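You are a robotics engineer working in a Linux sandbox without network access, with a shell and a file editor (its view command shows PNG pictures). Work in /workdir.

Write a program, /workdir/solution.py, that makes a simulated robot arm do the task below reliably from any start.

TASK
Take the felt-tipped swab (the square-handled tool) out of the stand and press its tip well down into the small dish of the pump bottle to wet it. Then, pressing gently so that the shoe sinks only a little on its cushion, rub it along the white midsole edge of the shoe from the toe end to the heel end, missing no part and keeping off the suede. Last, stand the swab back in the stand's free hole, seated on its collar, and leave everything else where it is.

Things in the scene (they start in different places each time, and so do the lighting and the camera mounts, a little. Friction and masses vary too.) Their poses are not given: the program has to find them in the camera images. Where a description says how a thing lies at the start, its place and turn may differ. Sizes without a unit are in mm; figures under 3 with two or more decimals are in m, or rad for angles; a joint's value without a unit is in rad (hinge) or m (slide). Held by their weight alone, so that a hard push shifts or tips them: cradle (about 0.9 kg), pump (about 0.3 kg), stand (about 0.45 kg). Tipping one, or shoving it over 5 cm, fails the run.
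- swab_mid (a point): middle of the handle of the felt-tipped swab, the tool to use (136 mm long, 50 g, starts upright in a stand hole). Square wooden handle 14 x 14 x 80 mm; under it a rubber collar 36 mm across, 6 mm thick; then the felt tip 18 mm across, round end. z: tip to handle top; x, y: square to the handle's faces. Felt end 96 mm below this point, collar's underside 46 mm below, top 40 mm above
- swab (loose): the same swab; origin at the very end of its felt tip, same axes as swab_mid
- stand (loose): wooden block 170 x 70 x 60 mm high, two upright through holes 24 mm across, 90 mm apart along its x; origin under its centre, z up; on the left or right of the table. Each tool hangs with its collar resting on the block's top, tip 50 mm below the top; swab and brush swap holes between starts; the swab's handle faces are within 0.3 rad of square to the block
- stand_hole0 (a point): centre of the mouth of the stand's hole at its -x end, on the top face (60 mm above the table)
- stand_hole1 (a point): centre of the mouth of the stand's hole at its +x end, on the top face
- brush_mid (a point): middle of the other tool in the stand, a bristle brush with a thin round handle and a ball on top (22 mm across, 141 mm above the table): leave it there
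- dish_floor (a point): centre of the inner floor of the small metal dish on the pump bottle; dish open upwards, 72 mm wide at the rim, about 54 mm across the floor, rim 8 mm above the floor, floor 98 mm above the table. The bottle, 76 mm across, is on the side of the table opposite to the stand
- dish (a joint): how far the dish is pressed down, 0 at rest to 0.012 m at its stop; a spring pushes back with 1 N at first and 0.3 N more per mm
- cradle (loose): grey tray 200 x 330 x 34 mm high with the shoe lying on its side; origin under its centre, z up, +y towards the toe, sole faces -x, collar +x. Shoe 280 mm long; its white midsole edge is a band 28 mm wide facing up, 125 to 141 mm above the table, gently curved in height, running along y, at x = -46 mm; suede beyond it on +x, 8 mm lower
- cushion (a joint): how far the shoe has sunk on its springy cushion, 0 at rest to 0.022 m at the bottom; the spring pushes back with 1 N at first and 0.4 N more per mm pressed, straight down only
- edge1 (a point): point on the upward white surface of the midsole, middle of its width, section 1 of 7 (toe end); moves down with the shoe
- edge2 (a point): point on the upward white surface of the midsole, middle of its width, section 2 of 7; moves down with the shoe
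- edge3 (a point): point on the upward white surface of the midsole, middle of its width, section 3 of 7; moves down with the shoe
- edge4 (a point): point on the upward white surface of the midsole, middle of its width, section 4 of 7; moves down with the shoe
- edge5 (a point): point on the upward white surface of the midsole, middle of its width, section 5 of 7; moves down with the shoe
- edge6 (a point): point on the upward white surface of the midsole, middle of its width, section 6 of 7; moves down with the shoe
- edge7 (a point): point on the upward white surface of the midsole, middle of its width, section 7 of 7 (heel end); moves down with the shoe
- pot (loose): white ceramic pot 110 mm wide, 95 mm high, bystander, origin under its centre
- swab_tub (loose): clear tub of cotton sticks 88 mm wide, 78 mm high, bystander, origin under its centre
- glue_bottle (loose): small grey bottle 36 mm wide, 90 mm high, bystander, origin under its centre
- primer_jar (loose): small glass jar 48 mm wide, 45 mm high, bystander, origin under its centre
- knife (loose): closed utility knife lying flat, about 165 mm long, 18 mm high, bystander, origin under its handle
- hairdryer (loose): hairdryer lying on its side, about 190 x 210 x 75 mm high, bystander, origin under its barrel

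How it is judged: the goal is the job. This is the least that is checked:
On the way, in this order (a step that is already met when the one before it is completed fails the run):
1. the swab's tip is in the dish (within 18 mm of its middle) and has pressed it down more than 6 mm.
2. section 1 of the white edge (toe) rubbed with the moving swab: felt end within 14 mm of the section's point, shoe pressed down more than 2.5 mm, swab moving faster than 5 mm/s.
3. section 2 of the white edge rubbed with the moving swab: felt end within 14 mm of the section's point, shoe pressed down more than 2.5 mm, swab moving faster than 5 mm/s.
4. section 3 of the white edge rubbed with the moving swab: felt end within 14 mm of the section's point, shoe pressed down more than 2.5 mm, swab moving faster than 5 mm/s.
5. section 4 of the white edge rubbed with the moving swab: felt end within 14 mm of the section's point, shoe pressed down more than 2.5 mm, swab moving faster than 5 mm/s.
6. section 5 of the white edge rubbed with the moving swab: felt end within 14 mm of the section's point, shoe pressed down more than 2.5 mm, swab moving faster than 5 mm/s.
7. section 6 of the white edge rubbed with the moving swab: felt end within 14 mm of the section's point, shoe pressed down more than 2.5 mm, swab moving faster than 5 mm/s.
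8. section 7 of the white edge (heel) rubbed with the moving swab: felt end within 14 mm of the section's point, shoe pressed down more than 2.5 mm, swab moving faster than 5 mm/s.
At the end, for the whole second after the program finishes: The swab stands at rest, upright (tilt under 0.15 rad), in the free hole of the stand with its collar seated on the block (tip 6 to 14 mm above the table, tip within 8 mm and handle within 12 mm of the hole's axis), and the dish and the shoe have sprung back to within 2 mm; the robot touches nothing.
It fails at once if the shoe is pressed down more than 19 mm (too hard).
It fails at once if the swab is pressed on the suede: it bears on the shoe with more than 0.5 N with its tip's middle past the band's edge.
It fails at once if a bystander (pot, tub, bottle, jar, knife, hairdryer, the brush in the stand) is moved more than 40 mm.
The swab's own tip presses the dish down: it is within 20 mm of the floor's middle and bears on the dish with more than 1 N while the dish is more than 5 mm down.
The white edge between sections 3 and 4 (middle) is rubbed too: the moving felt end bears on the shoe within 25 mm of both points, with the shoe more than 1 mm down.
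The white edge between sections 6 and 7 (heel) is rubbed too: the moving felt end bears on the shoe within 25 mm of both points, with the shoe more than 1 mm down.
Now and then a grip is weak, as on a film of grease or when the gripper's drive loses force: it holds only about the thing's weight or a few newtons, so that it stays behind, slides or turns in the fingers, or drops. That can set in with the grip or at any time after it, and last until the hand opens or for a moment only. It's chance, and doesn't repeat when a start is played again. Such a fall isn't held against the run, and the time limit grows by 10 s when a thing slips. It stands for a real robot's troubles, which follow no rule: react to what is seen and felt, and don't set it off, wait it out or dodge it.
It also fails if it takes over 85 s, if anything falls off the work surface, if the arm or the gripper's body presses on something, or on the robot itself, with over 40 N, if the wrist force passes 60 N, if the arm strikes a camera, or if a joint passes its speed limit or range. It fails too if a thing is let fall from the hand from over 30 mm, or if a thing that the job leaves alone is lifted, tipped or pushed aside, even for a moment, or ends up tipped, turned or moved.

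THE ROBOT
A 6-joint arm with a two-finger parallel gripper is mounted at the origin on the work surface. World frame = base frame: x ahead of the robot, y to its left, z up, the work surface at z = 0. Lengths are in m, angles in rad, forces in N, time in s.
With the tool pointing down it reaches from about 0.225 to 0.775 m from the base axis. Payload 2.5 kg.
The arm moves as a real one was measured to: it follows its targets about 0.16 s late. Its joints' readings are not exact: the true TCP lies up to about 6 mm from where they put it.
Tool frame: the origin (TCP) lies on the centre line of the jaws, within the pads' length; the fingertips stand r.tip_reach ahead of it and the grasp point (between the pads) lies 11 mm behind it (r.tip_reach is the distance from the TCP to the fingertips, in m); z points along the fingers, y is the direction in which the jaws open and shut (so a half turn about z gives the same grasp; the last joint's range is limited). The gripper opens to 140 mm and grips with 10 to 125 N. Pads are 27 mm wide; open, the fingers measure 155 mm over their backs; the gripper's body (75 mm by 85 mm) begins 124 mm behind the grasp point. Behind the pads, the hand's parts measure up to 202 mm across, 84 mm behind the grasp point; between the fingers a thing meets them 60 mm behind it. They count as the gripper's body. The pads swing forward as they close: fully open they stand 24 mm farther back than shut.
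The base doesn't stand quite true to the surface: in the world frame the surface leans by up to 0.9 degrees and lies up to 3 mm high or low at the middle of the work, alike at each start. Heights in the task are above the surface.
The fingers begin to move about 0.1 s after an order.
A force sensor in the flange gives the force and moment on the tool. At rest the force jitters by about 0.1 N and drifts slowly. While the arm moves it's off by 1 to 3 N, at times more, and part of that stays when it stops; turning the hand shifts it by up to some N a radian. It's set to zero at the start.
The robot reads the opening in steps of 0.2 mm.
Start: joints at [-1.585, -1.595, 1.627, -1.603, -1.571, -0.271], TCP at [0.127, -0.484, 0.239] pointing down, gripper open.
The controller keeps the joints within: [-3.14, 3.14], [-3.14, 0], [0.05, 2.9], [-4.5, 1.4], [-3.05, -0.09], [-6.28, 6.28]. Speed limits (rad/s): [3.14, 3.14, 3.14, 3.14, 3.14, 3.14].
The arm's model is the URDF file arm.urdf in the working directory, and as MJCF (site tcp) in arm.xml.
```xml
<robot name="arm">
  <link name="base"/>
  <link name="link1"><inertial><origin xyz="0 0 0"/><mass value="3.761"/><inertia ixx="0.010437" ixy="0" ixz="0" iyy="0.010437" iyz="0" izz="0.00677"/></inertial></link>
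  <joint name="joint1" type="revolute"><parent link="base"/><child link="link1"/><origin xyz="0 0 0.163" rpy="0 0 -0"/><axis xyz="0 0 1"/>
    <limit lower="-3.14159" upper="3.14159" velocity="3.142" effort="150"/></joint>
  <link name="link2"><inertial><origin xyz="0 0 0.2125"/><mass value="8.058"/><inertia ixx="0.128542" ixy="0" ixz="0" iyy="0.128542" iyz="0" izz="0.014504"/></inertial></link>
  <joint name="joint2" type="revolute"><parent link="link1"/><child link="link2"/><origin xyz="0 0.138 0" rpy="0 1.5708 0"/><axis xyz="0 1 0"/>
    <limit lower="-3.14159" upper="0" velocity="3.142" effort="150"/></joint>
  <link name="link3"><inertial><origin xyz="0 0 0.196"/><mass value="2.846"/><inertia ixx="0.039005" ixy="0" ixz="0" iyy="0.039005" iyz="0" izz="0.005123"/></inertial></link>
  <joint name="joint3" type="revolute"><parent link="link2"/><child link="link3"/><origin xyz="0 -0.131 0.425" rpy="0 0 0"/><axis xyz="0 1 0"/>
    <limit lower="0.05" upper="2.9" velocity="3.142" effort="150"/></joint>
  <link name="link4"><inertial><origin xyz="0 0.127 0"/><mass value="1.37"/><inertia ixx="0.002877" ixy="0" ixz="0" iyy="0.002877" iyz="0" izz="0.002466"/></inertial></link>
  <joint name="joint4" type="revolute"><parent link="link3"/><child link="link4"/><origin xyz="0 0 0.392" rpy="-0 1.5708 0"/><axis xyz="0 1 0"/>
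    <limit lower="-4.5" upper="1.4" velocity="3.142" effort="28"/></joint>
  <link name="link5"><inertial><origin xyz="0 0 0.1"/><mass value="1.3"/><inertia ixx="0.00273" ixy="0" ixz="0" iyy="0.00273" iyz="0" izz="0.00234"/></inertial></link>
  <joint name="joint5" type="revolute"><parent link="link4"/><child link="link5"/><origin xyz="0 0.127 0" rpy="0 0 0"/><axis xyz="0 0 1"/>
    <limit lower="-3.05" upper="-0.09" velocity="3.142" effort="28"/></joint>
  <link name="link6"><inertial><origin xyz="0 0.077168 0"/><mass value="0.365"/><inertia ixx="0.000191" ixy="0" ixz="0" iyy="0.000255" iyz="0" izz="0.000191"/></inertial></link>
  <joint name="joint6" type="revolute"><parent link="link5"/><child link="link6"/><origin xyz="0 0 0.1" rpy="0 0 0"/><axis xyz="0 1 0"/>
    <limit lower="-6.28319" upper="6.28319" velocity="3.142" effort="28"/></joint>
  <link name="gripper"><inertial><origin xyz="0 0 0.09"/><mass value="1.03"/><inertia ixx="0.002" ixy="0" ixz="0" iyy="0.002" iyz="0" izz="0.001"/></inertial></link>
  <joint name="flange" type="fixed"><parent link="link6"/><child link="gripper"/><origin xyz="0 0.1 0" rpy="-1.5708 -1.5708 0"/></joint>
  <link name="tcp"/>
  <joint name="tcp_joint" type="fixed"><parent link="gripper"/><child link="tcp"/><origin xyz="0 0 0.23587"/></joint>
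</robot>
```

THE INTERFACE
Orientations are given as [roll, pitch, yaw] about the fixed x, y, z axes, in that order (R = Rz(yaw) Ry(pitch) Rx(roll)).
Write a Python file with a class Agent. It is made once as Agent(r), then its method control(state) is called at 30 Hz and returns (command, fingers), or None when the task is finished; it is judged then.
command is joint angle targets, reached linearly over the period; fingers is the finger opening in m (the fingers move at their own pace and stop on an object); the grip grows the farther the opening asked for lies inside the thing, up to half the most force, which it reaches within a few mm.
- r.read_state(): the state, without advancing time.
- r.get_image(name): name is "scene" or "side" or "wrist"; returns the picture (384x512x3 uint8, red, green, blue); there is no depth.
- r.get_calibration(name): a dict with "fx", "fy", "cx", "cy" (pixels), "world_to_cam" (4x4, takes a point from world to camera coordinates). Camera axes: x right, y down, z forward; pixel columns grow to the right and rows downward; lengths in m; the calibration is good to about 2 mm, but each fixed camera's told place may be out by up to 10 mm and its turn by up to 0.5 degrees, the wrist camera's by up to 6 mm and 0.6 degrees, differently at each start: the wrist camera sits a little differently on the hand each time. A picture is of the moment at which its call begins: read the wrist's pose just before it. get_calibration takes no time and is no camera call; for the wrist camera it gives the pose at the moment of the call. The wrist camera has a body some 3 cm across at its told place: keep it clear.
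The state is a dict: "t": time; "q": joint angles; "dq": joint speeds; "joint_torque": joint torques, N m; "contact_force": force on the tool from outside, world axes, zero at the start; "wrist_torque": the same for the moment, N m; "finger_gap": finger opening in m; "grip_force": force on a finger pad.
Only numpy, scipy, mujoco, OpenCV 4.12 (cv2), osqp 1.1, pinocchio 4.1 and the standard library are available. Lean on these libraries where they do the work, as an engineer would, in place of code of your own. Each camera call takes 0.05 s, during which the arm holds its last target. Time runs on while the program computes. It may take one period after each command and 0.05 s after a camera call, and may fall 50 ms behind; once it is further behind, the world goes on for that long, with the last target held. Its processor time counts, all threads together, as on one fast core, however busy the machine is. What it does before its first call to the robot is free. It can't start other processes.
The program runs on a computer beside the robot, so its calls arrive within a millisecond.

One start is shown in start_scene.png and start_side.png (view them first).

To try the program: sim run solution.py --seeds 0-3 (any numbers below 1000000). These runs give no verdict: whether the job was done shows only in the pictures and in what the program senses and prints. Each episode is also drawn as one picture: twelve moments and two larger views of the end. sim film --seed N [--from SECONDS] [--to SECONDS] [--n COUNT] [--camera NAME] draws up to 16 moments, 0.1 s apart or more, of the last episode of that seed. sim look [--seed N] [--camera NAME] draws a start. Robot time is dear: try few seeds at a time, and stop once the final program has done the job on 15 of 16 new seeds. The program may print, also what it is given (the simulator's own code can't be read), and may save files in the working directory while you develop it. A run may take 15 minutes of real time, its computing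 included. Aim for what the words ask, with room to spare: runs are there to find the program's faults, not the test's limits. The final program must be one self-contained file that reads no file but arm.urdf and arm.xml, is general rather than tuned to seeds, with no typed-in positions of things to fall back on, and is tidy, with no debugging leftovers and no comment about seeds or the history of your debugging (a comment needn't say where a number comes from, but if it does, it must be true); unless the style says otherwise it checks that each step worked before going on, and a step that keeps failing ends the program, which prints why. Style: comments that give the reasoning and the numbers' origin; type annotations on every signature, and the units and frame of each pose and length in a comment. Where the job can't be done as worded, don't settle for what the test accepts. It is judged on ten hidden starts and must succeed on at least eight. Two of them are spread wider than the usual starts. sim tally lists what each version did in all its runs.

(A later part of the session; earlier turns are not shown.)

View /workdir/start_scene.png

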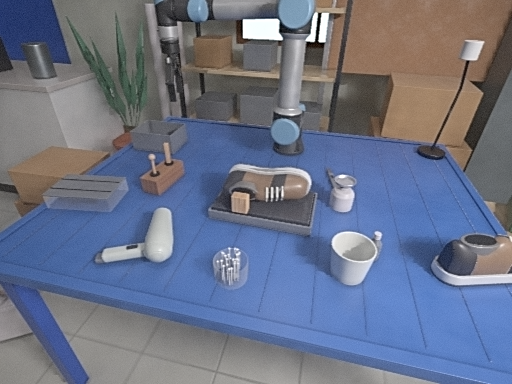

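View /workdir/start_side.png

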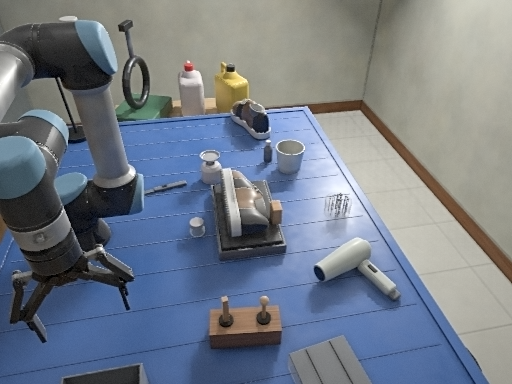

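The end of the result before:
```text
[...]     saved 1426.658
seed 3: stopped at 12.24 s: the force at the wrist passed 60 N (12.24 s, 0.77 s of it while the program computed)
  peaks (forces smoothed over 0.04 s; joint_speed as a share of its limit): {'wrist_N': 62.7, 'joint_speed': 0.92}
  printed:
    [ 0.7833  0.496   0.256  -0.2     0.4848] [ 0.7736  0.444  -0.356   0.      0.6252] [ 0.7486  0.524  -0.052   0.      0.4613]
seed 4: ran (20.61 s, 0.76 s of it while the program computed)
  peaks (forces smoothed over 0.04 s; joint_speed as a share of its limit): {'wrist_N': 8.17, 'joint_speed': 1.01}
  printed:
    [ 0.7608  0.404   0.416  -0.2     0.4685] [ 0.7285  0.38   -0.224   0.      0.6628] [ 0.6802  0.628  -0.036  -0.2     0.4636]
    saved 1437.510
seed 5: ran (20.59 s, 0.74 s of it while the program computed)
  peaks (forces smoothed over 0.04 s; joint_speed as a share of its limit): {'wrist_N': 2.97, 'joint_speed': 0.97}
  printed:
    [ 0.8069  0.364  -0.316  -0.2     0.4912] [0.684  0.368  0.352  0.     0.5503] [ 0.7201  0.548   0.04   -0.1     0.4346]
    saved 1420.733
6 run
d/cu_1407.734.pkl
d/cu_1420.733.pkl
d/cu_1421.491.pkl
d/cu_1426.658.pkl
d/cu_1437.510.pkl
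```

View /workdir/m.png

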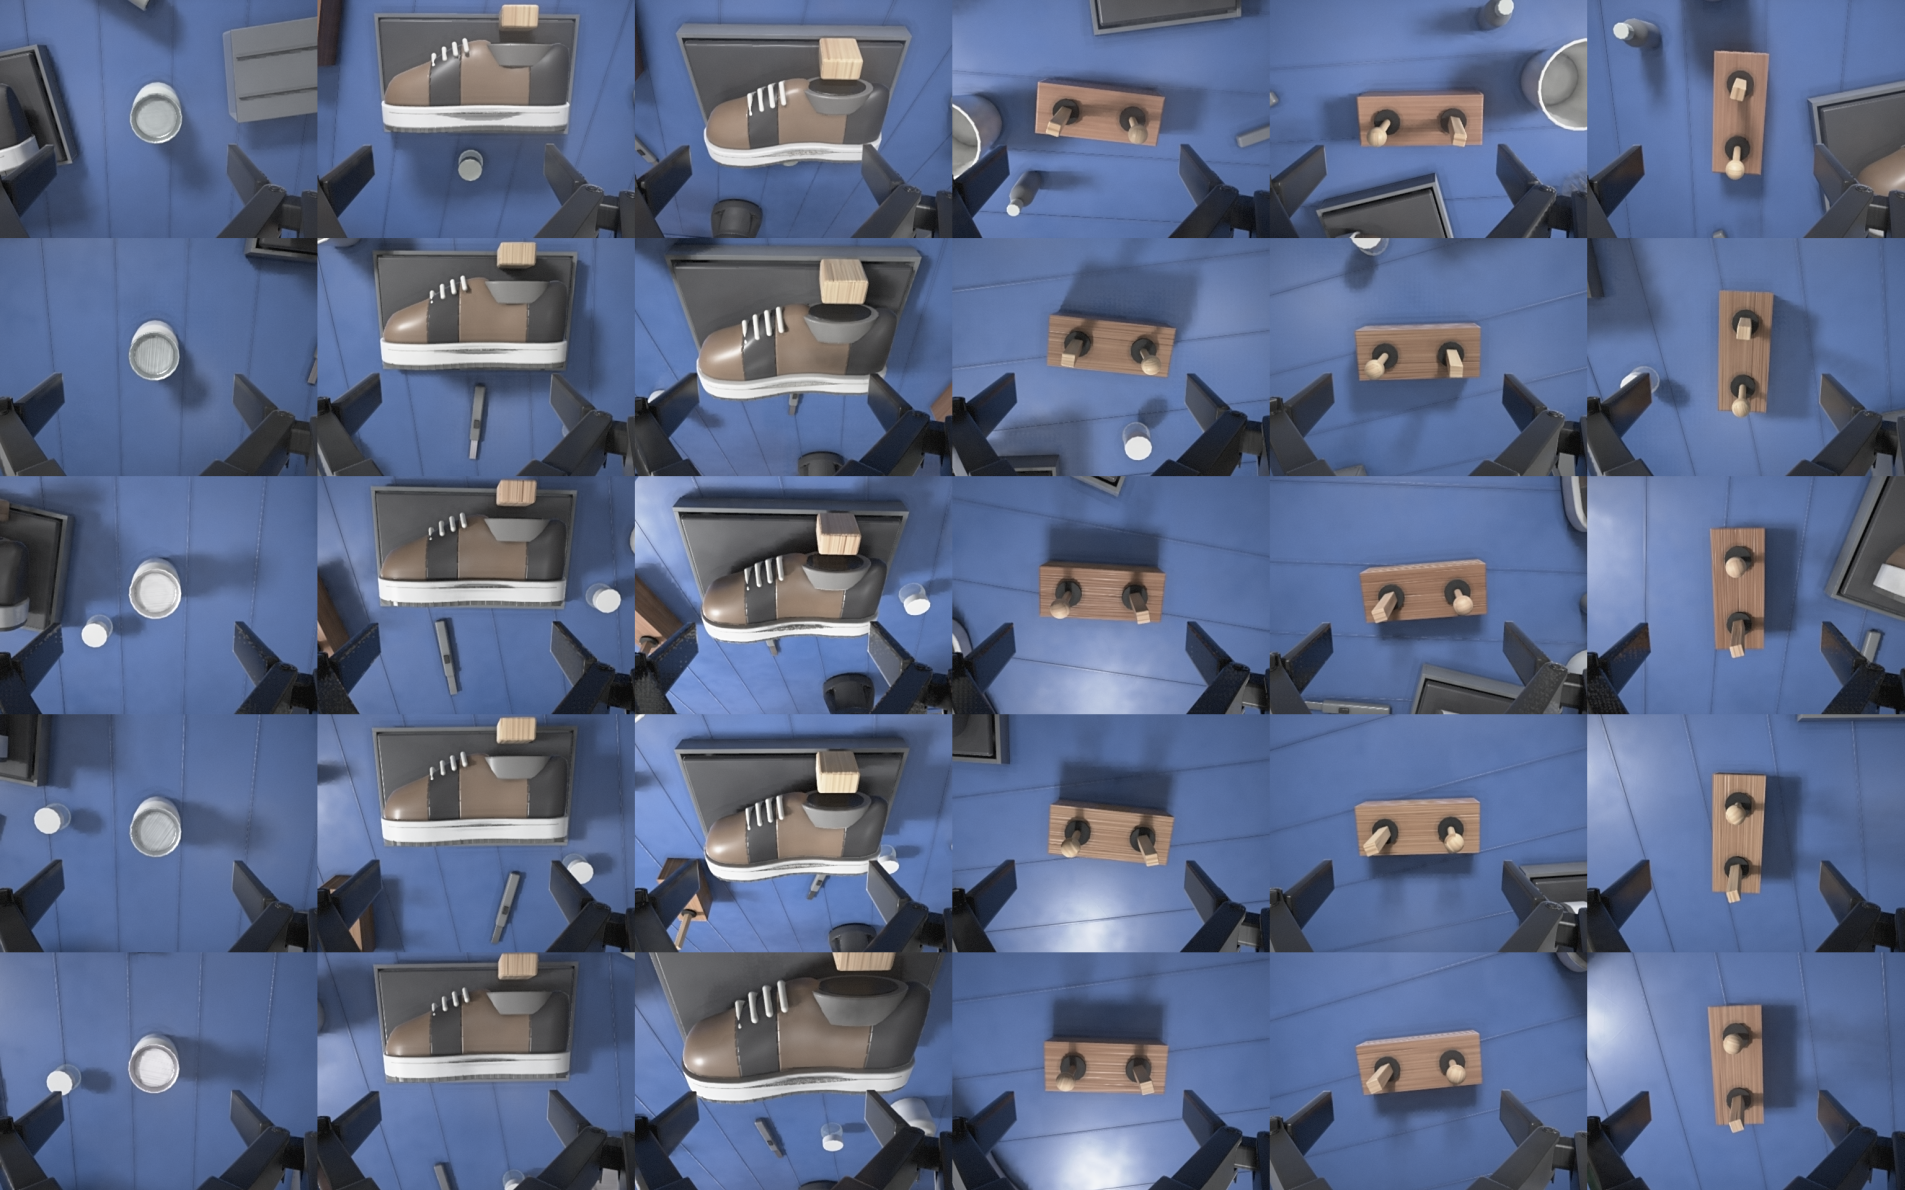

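```bash
cd /workdir; sim film --seed 3 --from 10.8 --to 12.3 --n 8 --camera side;  python -c "
import pickle,cv2,numpy as np,glob
R=[]
for f in sorted(glob.glob('d/cu_*'))[:3]:
  S,L=pickle.load(open(f,'rb'));print(f)
  z=lambda i,x,y,w,h,k:cv2.resize(S[i]['im'][y:y+h,x:x+w,::-1],None,fx=k,fy=k,interpolation=cv2.INTER_CUBIC)
  R.append(np.hstack([z(5,190,115,130,130,3),z(6,90,120,330,130,3),z(9,130,120,220,130,3)]))
cv2.imwrite('m.png',np.vstack(R))"
```

View /workdir/m.png

```text
picture: /workdir/pics/part_0_3.png
d/cu_1407.734.pkl
d/cu_1420.733.pkl
d/cu_1421.491.pkl
```

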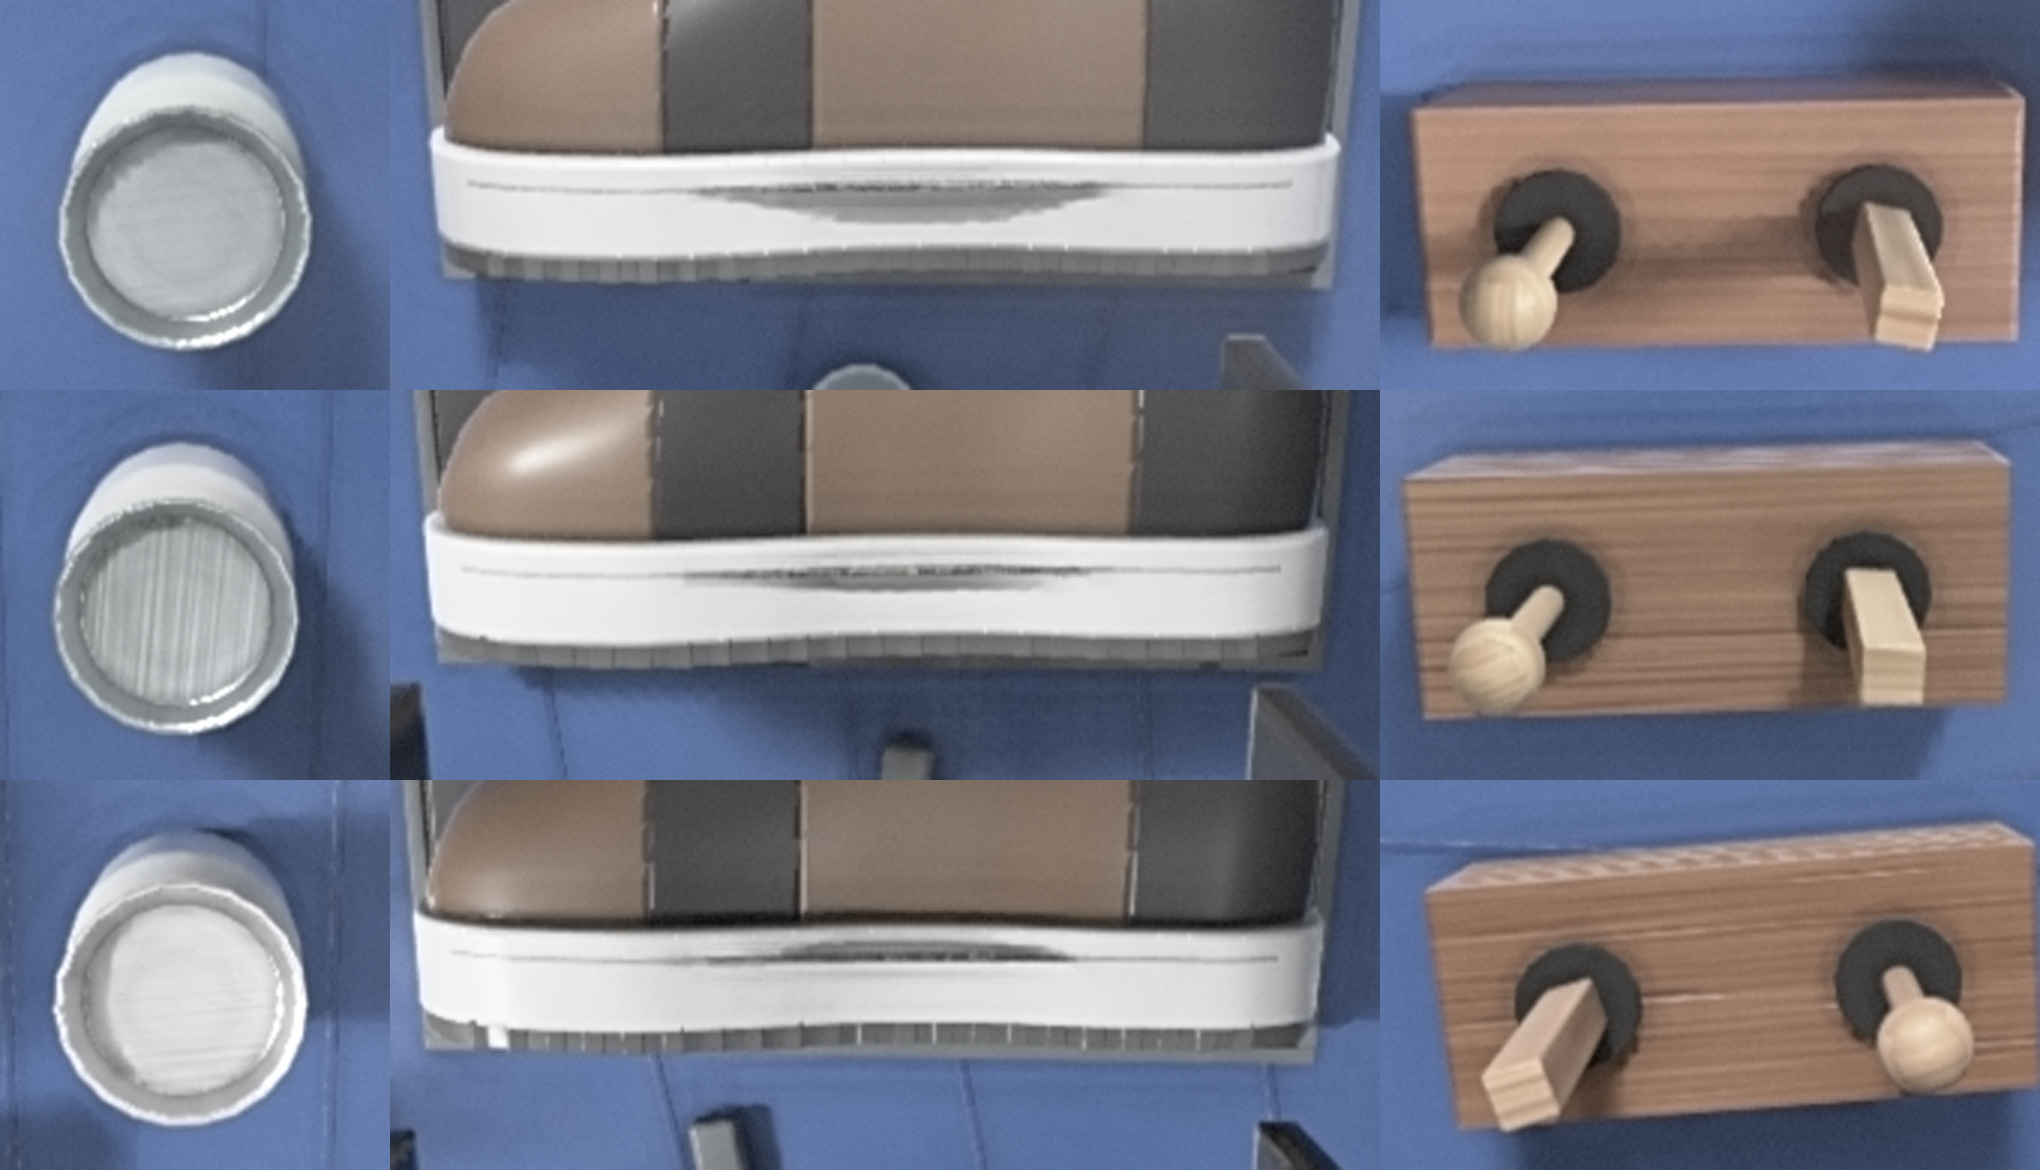

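View /workdir/pics/part_0_3.png

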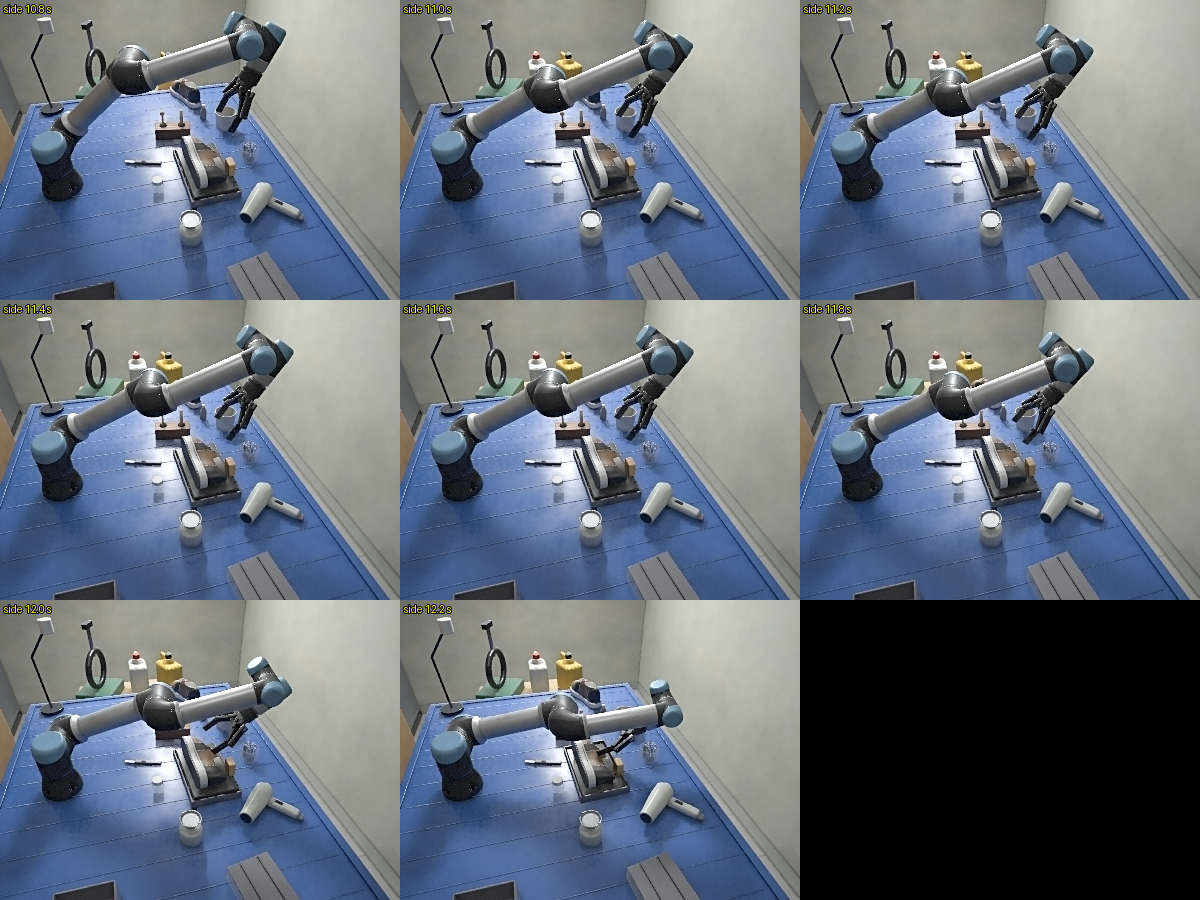

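```bash
cd /workdir; cat > perc.py <<'E'
from dataclasses import dataclass, field
from scipy.optimize import least_squares
from scipy.ndimage import map_coordinates
from scipy.interpolate import PchipInterpolator
def pose(p,rv):
    T=np.eye(4);T[:3,:3]=Rot.from_rotvec(rv).as_matrix();T[:3,3]=p;return T
def apply(T,P): return P@T[:3,:3].T+T[:3,3]
class View:
    def __init__(s,sh):
        s.im=sh['im'];c=sh['cal'];s.f=np.array([c['fx'],c['fy']]);s.c=np.array([c['cx'],c['cy']]);s.W=np.array(c['world_to_cam']);s.T=sh['T']
        f=cv2.GaussianBlur(s.im.astype(np.float32),(0,0),0.7)
        s.ch=dict(warm=f[...,0]-f[...,2],light=f.mean(2),dark=-f[...,0],white=f.min(2),red=f[...,0]*1.0)
        s.eye=np.linalg.inv(s.W)[:3,3]
    def proj(s,P,m):
        c=apply(pose(m[:3],m[3:])@s.W,P);return c[...,:2]/c[...,2:]*s.f+s.c
def obj(x): # x y z yaw roll pitch
    T=np.eye(4);T[:3,:3]=Rot.from_euler('xyz',[x[4],x[5],x[3]]).as_matrix() ;T[:3,3]=x[:3];return T
def seg(a,b,n):
    a,b=np.array(a,float),np.array(b,float);u=(np.arange(n)[:,None]+.5)/n
    return a+(b-a)*u,np.tile((b-a)/np.linalg.norm(b-a),(n,1))
def ring(r,z,ang):
    return np.c_[r*np.cos(ang),r*np.sin(ang),np.full(len(ang),z)],np.c_[-np.sin(ang),np.cos(ang),0*ang]
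# contour: (points, tangents ccw from above, channel, shift index)
def stand_contours(eye):
    C=[];k=np.array([(.085,-.035),(.085,.035),(-.085,.035),(-.085,-.035)])
    for a,b in zip(k,np.roll(k,-1,0)):
        d=b-a;n=np.array([d[1],-d[0]])/np.linalg.norm(d);face=n@(eye[:2]-a)
        z=0 if face>0 else .06
        C.append((*seg([*a,z],[*b,z],int(np.linalg.norm(d)/.006)),'warm',None))
    for i,x in enumerate((-.045,.045)):
        a=np.arctan2(eye[1],eye[0]-x);o=np.linspace(-2,2,26)
        P,t=ring(.018,.066,a+o);P[np.abs(o)<np.pi/2,2]=.060;P[:,0]+=x
        C.append((P,t,'dark',i))
    return C
def fit(views,contours,x0,sig,m0,msig,ranges,draw=None):
    x=np.r_[x0,m0];nx=len(x0);prior=x.copy();S=np.r_[sig,msig]
    def world(x,P,k):
        if k is not None:P=P+np.r_[x[6+2*k:8+2*k],0]
        return apply(obj(x),P)
    for rg in ranges:
        obs=[];tot=0
        for v in views:
            for P,t,ch,k in contours(apply(np.linalg.inv(obj(x)),v.eye)):
                u=v.proj(world(x,P,k),x[nx:]);d=v.proj(world(x,P+t*1e-3,k),x[nx:])-u
                n=np.c_[-d[:,1],d[:,0]];n/=np.linalg.norm(n,axis=1,keepdims=True)
                o=np.arange(-rg-1,rg+1.01,.25);g=u[:,None]+n[:,None]*o[:,None]
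                I=map_coordinates(v.ch[ch],[g[...,1],g[...,0]],order=1,mode='nearest')
                G=I[:,:-8]-I[:,8:];j=G.argmax(1);st=G.max(1)
                W=np.maximum(G-0.7*st[:,None],0)*(np.abs(np.arange(G.shape[1])-j[:,None])<=6)
                off=(W*o[4:-4]).sum(1)/(W.sum(1)+1e-9)
                ok=st>12;tot+=len(ok)
                obs.append((v,P[ok],k,(u+n*off[:,None])[ok],n[ok]))
        def res(y):
            x=prior+y*S
            return np.concatenate([((v.proj(world(x,P,k),x[nx:])-e)*n).sum(1) for v,P,k,e,n in obs])
        sc=max(.5,rg/4)
        def full(y):
            r=res(y);return np.r_[np.sign(r)*sc*np.sqrt(np.log1p((r/sc)**2)),y]
        y=least_squares(full,(x-prior)/S,method='lm',max_nfev=8*len(x),xtol=1e-3,ftol=1e-3).x;x=prior+y*S
    r=res(y)
    if draw is not None:
        for v in views:
            im=cv2.resize(v.im[...,::-1],None,fx=3,fy=3,interpolation=cv2.INTER_CUBIC)
            for w,P,k,e,n in obs:
                if w is v:
                    for a in v.proj(world(x,P,k),x[nx:]):cv2.circle(im,tuple(np.round(a*3+1).astype(int)),1,(0,255,0),-1)
            draw.append(im)
    return x[:nx],x[nx:],(np.abs(r)<1).sum()/tot,np.median(np.abs(r))
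E
cat base.py perc.py > t.py; cat >> t.py <<'E'
import glob
R=[]
for f in sorted(glob.glob('d/cu_*')):
    S,L=pickle.load(open(f,'rb'));st,pu,ba=S[0]['coarse']
    V=[View(s) for s in S if s['tag']=='stand'];D=[];t=time.time()
    x,m,q,e=fit(V,stand_contours,np.r_[st[1:3],0,st[3],0,0,0,0,0,0],np.r_[.02,.02,.004,.2,.01,.01,[.0015]*4],np.zeros(6),np.r_[[.0035]*3,[.006]*3],[20,10,4,2],D)
    print(x*1000,m*1000,q,e,time.time()-t)
    R.append(np.hstack([d[220:1000,420:1100] for d in D]))
cv2.imwrite('m.png',np.vstack(R[:2]))
E
python t.py
```

View /workdir/m.png

```text
[555.6322 215.5605   0.9814 -48.8489  -1.1705 -15.7803  -0.7924   0.0546  -0.7774  -0.0201] [-4.4571  2.821  -0.0878  0.7685 -4.6939 -0.1014] 0.8538461538461538 0.20179550843122113 0.4324195384979248
[ 357.0041 -320.1263   -1.2398 -239.1518   -1.5821   -8.8616   -0.5924   -0.3534   -0.3119   -0.5816] [-0.0428 -2.7802  0.2739  6.0727 -0.2162  0.0612] 0.8666666666666667 0.17284096482997158 0.2935340404510498
[432.1354 388.9785   0.1347 110.0048  -2.3063  -9.6352  -0.2384  -0.7429  -0.121   -1.11  ] [-0.2274  3.3518  0.7257  1.0972 -3.5248 -0.9286] 0.8538461538461538 0.191480072181119 0.22887611389160156
[ 354.9744  373.5065   -2.0289 -235.6877    6.2166   -6.9921   -0.401    -0.4088   -0.2181   -0.4829] [-0.1047  4.3296  2.686   3.0716  0.6564  0.0732] 0.8461538461538461 0.24816112235386942 0.3238954544067383
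[ 402.8909  418.8369   -3.611  -164.7656    5.0266  -11.8822   -0.3292   -0.5503   -0.1051   -0.774 ] [-1.2168 -0.6679  2.6824  3.1005 -1.9821 -0.229 ] 0.7871794871794872 0.17482589023423836 0.24769020080566406
```

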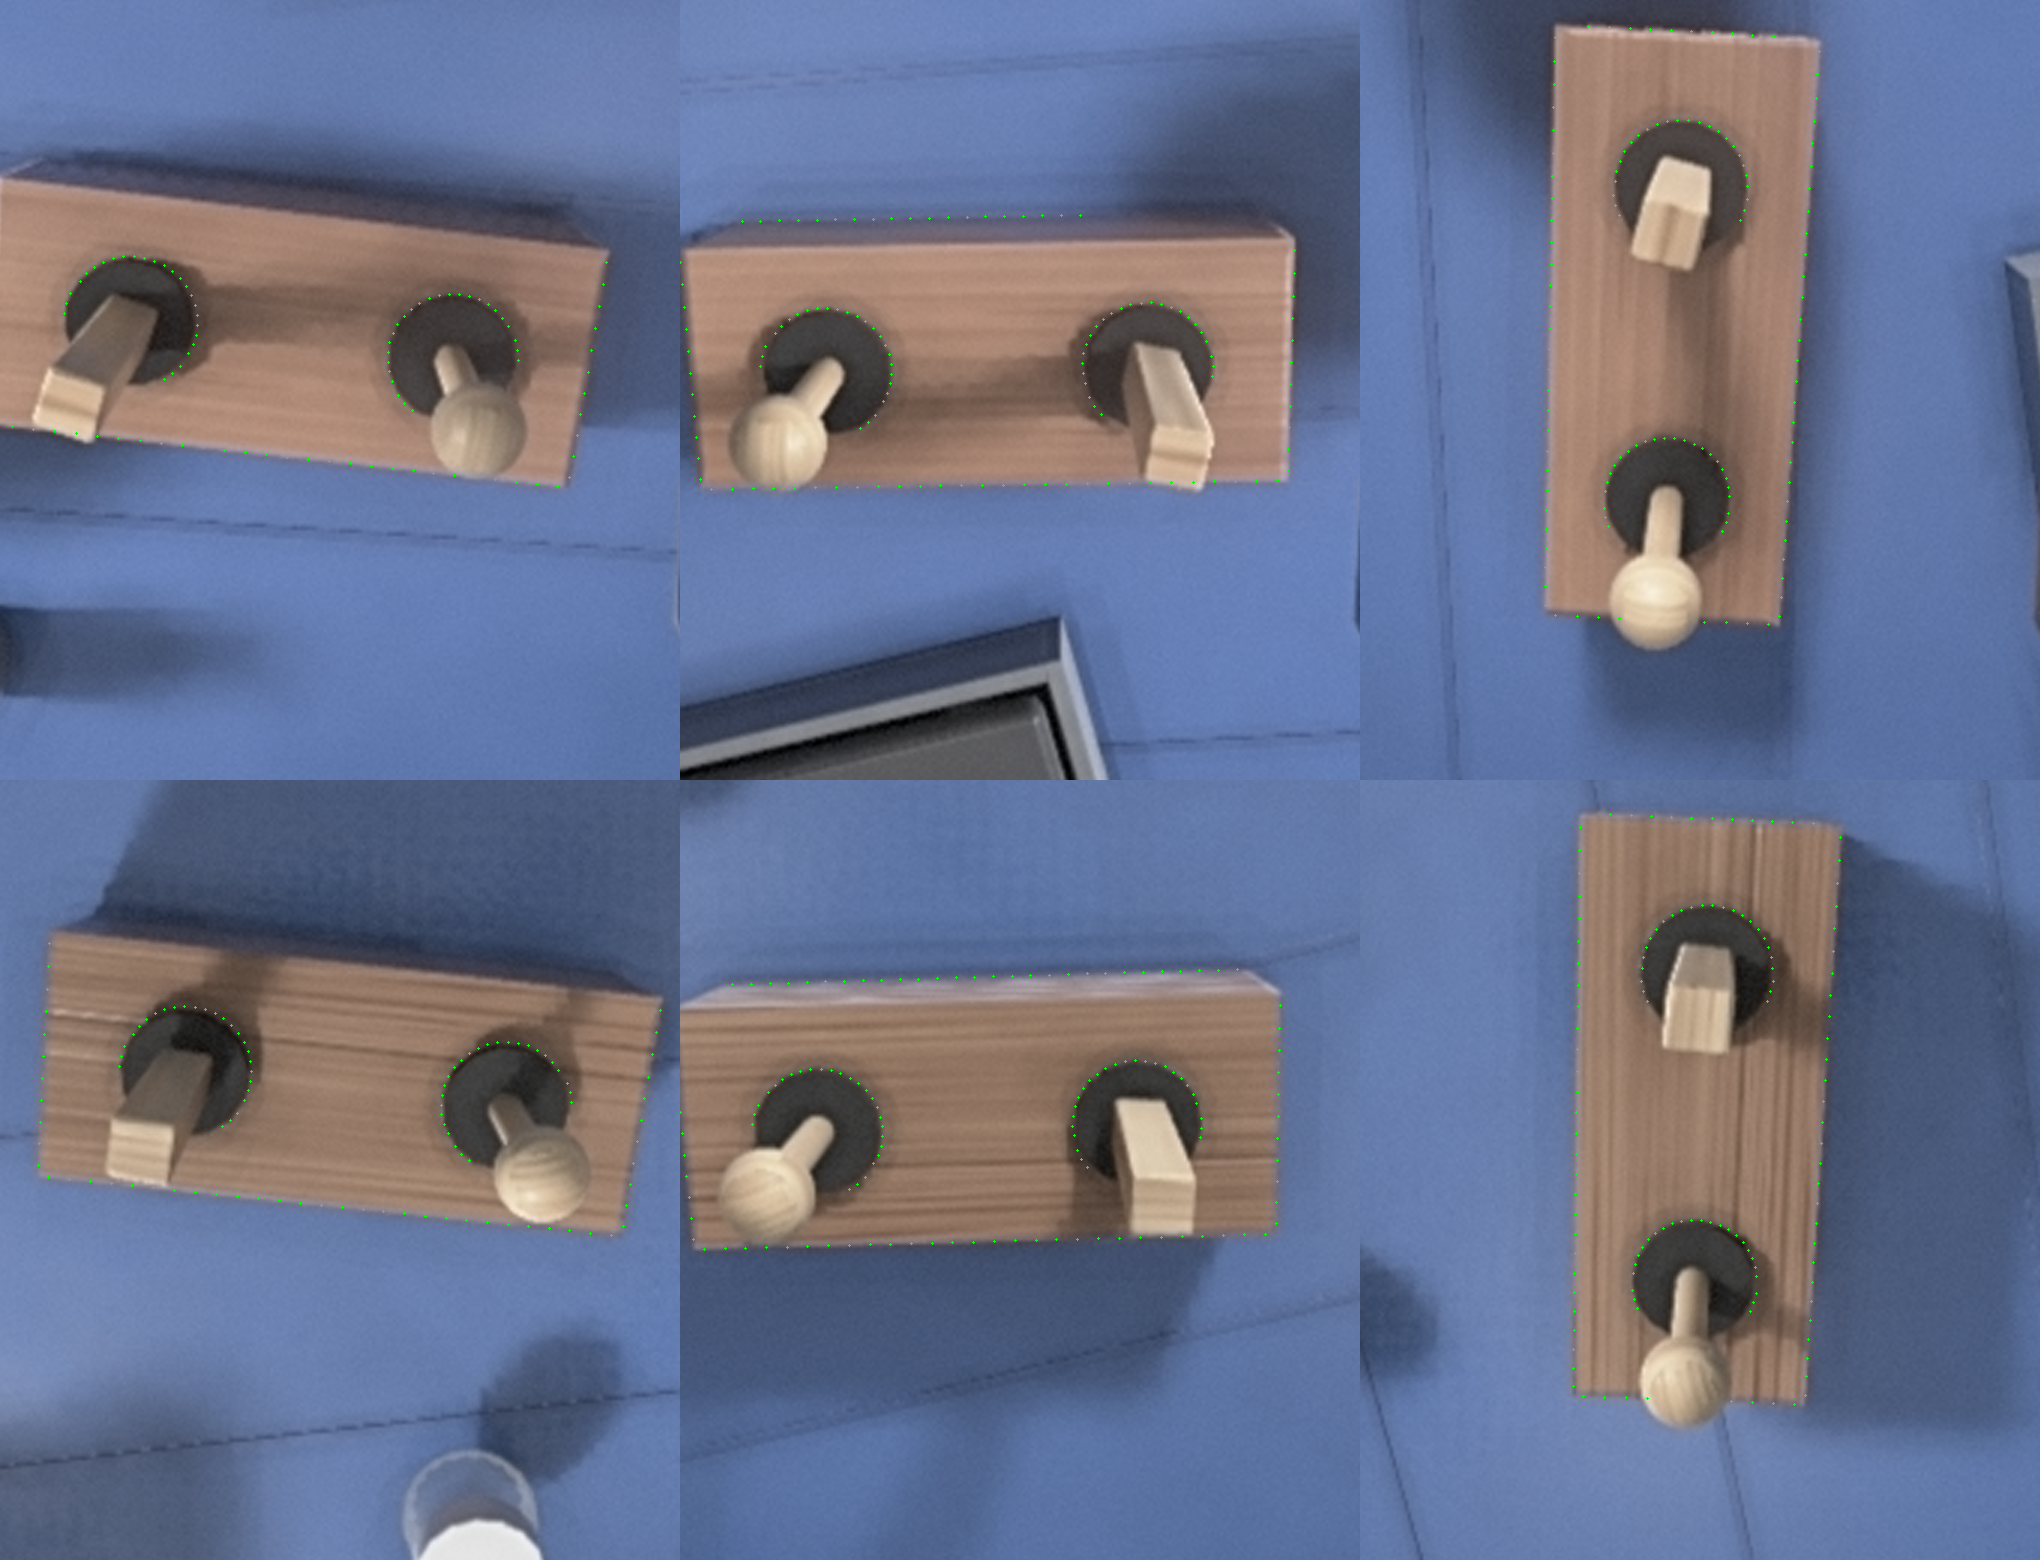

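```bash
cd /workdir; python - <<'E'
s=open('perc.py').read()
s=s.replace("""        z=0 if face>0 else .06
        C.append(""","""        z=.06
        if face<0:C.append(""")
s+='''
def dish_contours(eye):
    a=np.arctan2(eye[1],eye[0])+np.pi
    return [(*ring(.036,.106,a+np.linspace(-1.75,1.75,50)),'red',None)]
PY=np.array([-.14,-.13,-.11,-.08,-.04,0,.04,.08,.11,.13,.14]);PZ=np.array([.1,.12,.135,.138,.13,.125,.133,.141,.135,.12,.1])
def prof(y): return PchipInterpolator(PY,PZ)(y)
def band_contours(eye):
    y=np.linspace(-.12,.12,49);t=np.c_[0*y,0*y+1,(prof(y+1e-3)-prof(y-1e-3))/2e-3]
    return [(np.c_[0*y+.014,y,prof(y)],t,'white',None),(np.c_[0*y-.014,y,prof(y)],-t,'white',None),
      (*seg((.012,.14,.105),(-.012,.14,.105),10),'white',None),(*seg((-.012,-.14,.105),(.012,-.14,.105),10),'white',None)]
def edge_score(v,m,P,t):
    u=v.proj(P,m);d=v.proj(P+t*1e-3,m)-u;n=np.c_[-d[:,1],d[:,0]];n/=np.linalg.norm(n,axis=1,keepdims=True)
    g=u[:,None]+n[:,None]*np.array([-1.2,1.2])[:,None]
    I=np.stack([map_coordinates(v.ch[c],[g[...,1],g[...,0]],order=1) for c in ('light','warm')])
    return np.sqrt(np.linalg.norm(I[...,0]-I[...,1],axis=0)).mean()
def handle(V,m,T):
    out=[]
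    yaws=np.arange(-.78,.79,.03)
    for a in yaws:
        sc=0
        k=.007*2**.5*np.c_[np.cos(a+np.pi/4+np.arange(4)*np.pi/2),np.sin(a+np.pi/4+np.arange(4)*np.pi/2)]
        for v in V:
            eye=apply(np.linalg.inv(T),v.eye);E=[]
            face=[(p+q)@(eye[:2]-p)>0 for p,q in zip(k,np.roll(k,-1,0))]
            for i in range(4):
                p,q=k[i],k[(i+1)%4]
                E.append(seg([*p,.146],[*q,.146],6))
                if face[i]:E.append(seg([*p,.066],[*q,.066],6))
                if face[i]!=face[i-1]:E.append(seg([*p,.066],[*p,.146],10))
            P,t=[np.vstack(e) for e in zip(*E)]
            sc+=edge_score(v,m,apply(T,P),t@T[:3,:3].T)/len(V)
        out.append(sc)
    b=np.mean([edge_score(v,m,apply(T,ring(.011,.130,np.arange(24)/24*6.283)[0]),ring(.011,.130,np.arange(24)/24*6.283)[1]@T[:3,:3].T) for v in V])
    return max(out),yaws[np.argmax(out)],min(out),b
'''
open('perc.py','w').write(s)
E
cat base.py perc.py > t.py; cat >> t.py <<'E'
import glob
R=[];PR=[]
for f in sorted(glob.glob('d/cu_*')):
    S,L=pickle.load(open(f,'rb'));st,pu,ba=S[0]['coarse']
    V=[View(s) for s in S if s['tag']=='stand'];D=[];t=time.time()
    x,m,q,e=fit(V,stand_contours,np.r_[st[1:3],0,st[3],0,0,0,0,0,0],np.r_[.02,.02,.004,.2,.01,.01,[.0015]*4],np.zeros(6),np.r_[[.0035]*3,[.006]*3],[20,10,4,2])
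    print(x*1000,m*1000,q,e,time.time()-t)
    for i in (0,1):print('  ',np.array(handle(V,m,obj(x)@pose([(-.045,.045)[i]+x[6+2*i],x[7+2*i],0],[0,0,0]))))
    x,_,q,e=fit([View(S[5])],dish_contours,np.r_[pu[1:3],0,0,0,0],np.r_[.02,.02,.004,1e-4,1e-4,1e-4],m,np.full(6,1e-6),[20,10,4,2],D);print('  dish',x*1000,pu[1:3],q,e)
    x,_,q,e=fit([View(S[6])],band_contours,np.r_[ba[1:3],0,ba[3],0,0],np.r_[.02,.02,.004,.2,.003,.003],m,np.full(6,1e-6),[16,8,4,2],D);print('  band',x*1000,ba[1:4],q,e)
    R.append(np.hstack([D[0][300:750,550:1000],D[1][300:750,250:1300]]))
    # triangulate suede-side edge
    V=[View(S[6]),View(S[7]),View(S[3])];ys=np.arange(-.135,.136,.01);row=[]
    for y in ys:
        X,Z=np.meshgrid(np.arange(.010,.018,.00025),np.arange(.1,.15,.00025));sc=0
        for v in V[:2]:
            u=v.proj(apply(obj(x),np.stack([X,0*X+y,Z],-1)),m)
            sc=sc+map_coordinates(v.ch['white'],[u[...,1]+1,u[...,0]],order=1)-map_coordinates(v.ch['white'],[u[...,1]-1,u[...,0]],order=1)
        i=np.unravel_index(sc.argmax(),sc.shape);row.append((X[i],Z[i]))
    PR.append(row)
np.set_printoptions(precision=1,linewidth=220)
PR=np.array(PR)*1000;print(ys*1000);print(PR[...,0]);print(PR[...,1])
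cv2.imwrite('m.png',np.vstack(R[:4]))
E
python t.py
```

View /workdir/m.png

```text
[555.5489 215.7246   1.0745 -48.7766   1.6903 -13.0678  -0.8718   0.0851  -0.9267  -0.0209] [-4.4875  2.7429 -0.1795  0.7456 -4.575  -0.0621] 0.9311377245508982 0.2089853535553109 0.201629638671875
   [3.2544 0.45   3.0444 5.7783]
   [ 6.3432 -0.18    4.1437  3.6359]
  dish [ 531.3352 -397.9734   -1.2257    0.        0.0001   -0.    ] [ 0.532 -0.388] 1.0 0.15920039193054064
  band [455.7473 -80.4289  -5.8936 206.8566   0.0743   0.7749] [ 0.452 -0.068  0.2  ] 0.7542372881355932 0.36167323672548524
[ 357.0005 -320.1059   -1.2384 -238.9951   -1.1731   -8.765    -0.5998   -0.3511   -0.331    -0.5586] [-0.1031 -2.7919  0.2698  6.0463 -0.0682  0.1136] 0.9256965944272446 0.1764040765776151 0.21550369262695312
   [ 3.2272 -0.36    2.9369  4.8006]
   [5.8223 0.03   4.4754 3.6017]
  dish [359.3233 350.6598  -6.6662  -0.       0.      -0.    ] [0.368 0.352] 1.0 0.18760139063339387
  band [542.275   36.6752  -5.5659 -90.5444  -0.0818   0.7607] [ 0.548  0.04  -0.1  ] 0.7542372881355932 0.4752545458804631
[432.1035 389.1884   0.0089 109.7617   1.4634  -9.1029  -0.2665  -0.7205  -0.1126  -1.0354] [-0.241   2.7939  0.6817 -0.6139 -3.493  -0.8982] 0.8233532934131736 0.22385406254766377 0.19672441482543945
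   [5.5238 0.18   4.1043 3.8616]
   [3.4969 0.42   3.0827 4.2315]
  dish [ 448.6828 -248.231    -2.1959   -0.       -0.0001    0.    ] [ 0.448 -0.244] 1.0 0.12574088298149602
  band [ 446.6236   79.9624   -4.2986 -201.5695    0.2543    0.7235] [ 0.444  0.084 -0.2  ] 0.7796610169491526 0.3345817470171817
[ 355.1763  373.2171   -2.1439 -235.6163    1.9675  -12.1356   -0.3564   -0.4703   -0.1582   -0.5075] [-0.1275  3.3279  2.515   0.1568  0.7272  0.1313] 0.8637770897832817 0.22562994394891725 0.23061823844909668
   [6.1532 0.3    4.683  3.8331]
   [3.8779 0.42   3.3969 5.1453]
  dish [ 376.1717 -259.0037   -3.8169    0.       -0.        0.    ] [ 0.376 -0.256] 1.0 0.133022150621207
  band [ 514.0994   86.2956   -4.2176 -177.294     0.2844    0.7533] [ 0.512  0.092 -0.2  ] 0.7966101694915254 0.3747621628611292
[ 402.8994  418.6483   -3.6589 -164.8128    1.7594  -12.637    -0.3457   -0.5571   -0.1027   -0.8014] [-1.148  -0.8835  2.6661  2.4475 -2.1623 -0.2833] 0.8390092879256966 0.19922186668992775 0.25246286392211914
   [5.7577 0.27   4.138  3.5738]
   [ 3.5998 -0.06    3.0679  4.5137]
  dish [ 376.8256 -226.5415   -6.2212   -0.       -0.        0.0001] [ 0.38  -0.224] 1.0 0.1722185905085879
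  band [ 627.5462  -46.5241   -4.183  -172.1928    0.3295    0.73  ] [ 0.628 -0.036 -0.2  ] 0.7966101694915254 0.26756703037864127
[-135. -125. -115. -105.  -95.  -85.  -75.  -65.  -55.  -45.  -35.  -25.  -15.   -5.    5.   15.   25.   35.   45.   55.   65.   75.   85.   95.  105.  115.  125.  135.]
[[14.8 12.3 12.  11.8 12.3 13.  13.3 13.  13.  12.8 13.8 13.8 13.8 14.  13.5 14.  14.3 14.  14.5 15.  14.5 14.5 15.5 15.3 15.  15.3 15.5 12.3]
 [10.  12.8 15.  12.3 12.5 12.8 12.8 13.  17.  13.5 13.5 13.5 13.5 14.  14.3 13.8 14.5 15.  14.5 15.  14.5 14.8 14.8 15.5 15.  15.3 14.8 10.5]
 [10.  12.8 13.  13.5 13.5 13.5 13.5 13.3 14.  16.8 14.5 14.8 14.8 15.  15.3 14.8 15.3 15.5 15.  15.5 15.8 15.8 15.5 16.3 15.8 16.  16.3 11.5]
 [15.8 13.5 12.5 13.5 13.8 14.  14.3 13.3 14.3 14.3 14.5 14.8 15.  14.5 15.  14.8 15.5 15.3 15.  15.5 15.3 15.5 15.5 15.5 16.3 16.5 16.3 10.8]
 [10.  13.  13.3 14.  13.5 13.8 14.  14.3 14.5 14.5 14.5 15.  15.5 14.8 15.5 15.5 16.  16.  15.8 16.3 16.  16.3 16.5 16.5 16.5 16.8 16.3 10.8]]
[[108.3 119.5 122.3 125.5 127.  127.8 127.5 126.5 125.5 123.5 124.3 124.3 124.3 124.5 125.3 128.  129.5 131.8 134.5 137.3 138.  138.  138.8 137.3 134.8 131.  123.8 100.5]
 [100.2 119.3 135.3 125.5 126.8 126.8 126.8 127.  147.3 124.8 123.8 123.5 123.5 125.  126.3 127.3 130.8 133.8 134.5 137.  137.8 138.3 137.8 137.3 134.5 130.3 122.8 100. ]
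 [103.8 123.5 129.5 132.3 132.3 132.3 132.3 131.  130.5 144.5 129.5 129.8 130.  131.3 132.5 134.5 137.5 140.  141.  143.5 145.  145.  143.8 143.5 141.3 137.  129.8 103.5]
 [126.8 126.  128.5 132.8 133.5 133.5 133.8 131.8 131.3 130.  130.  130.3 131.  131.3 132.8 134.  137.5 139.5 141.  143.5 144.8 145.  144.  142.8 141.3 137.3 129.8 100. ]
 [105.8 126.8 131.5 135.  134.3 135.  134.8 134.8 134.  132.8 131.5 132.8 134.  133.  135.5 137.  140.3 142.8 144.3 146.3 147.8 147.5 147.5 146.3 144.3 139.5 131.5 100. ]]
```

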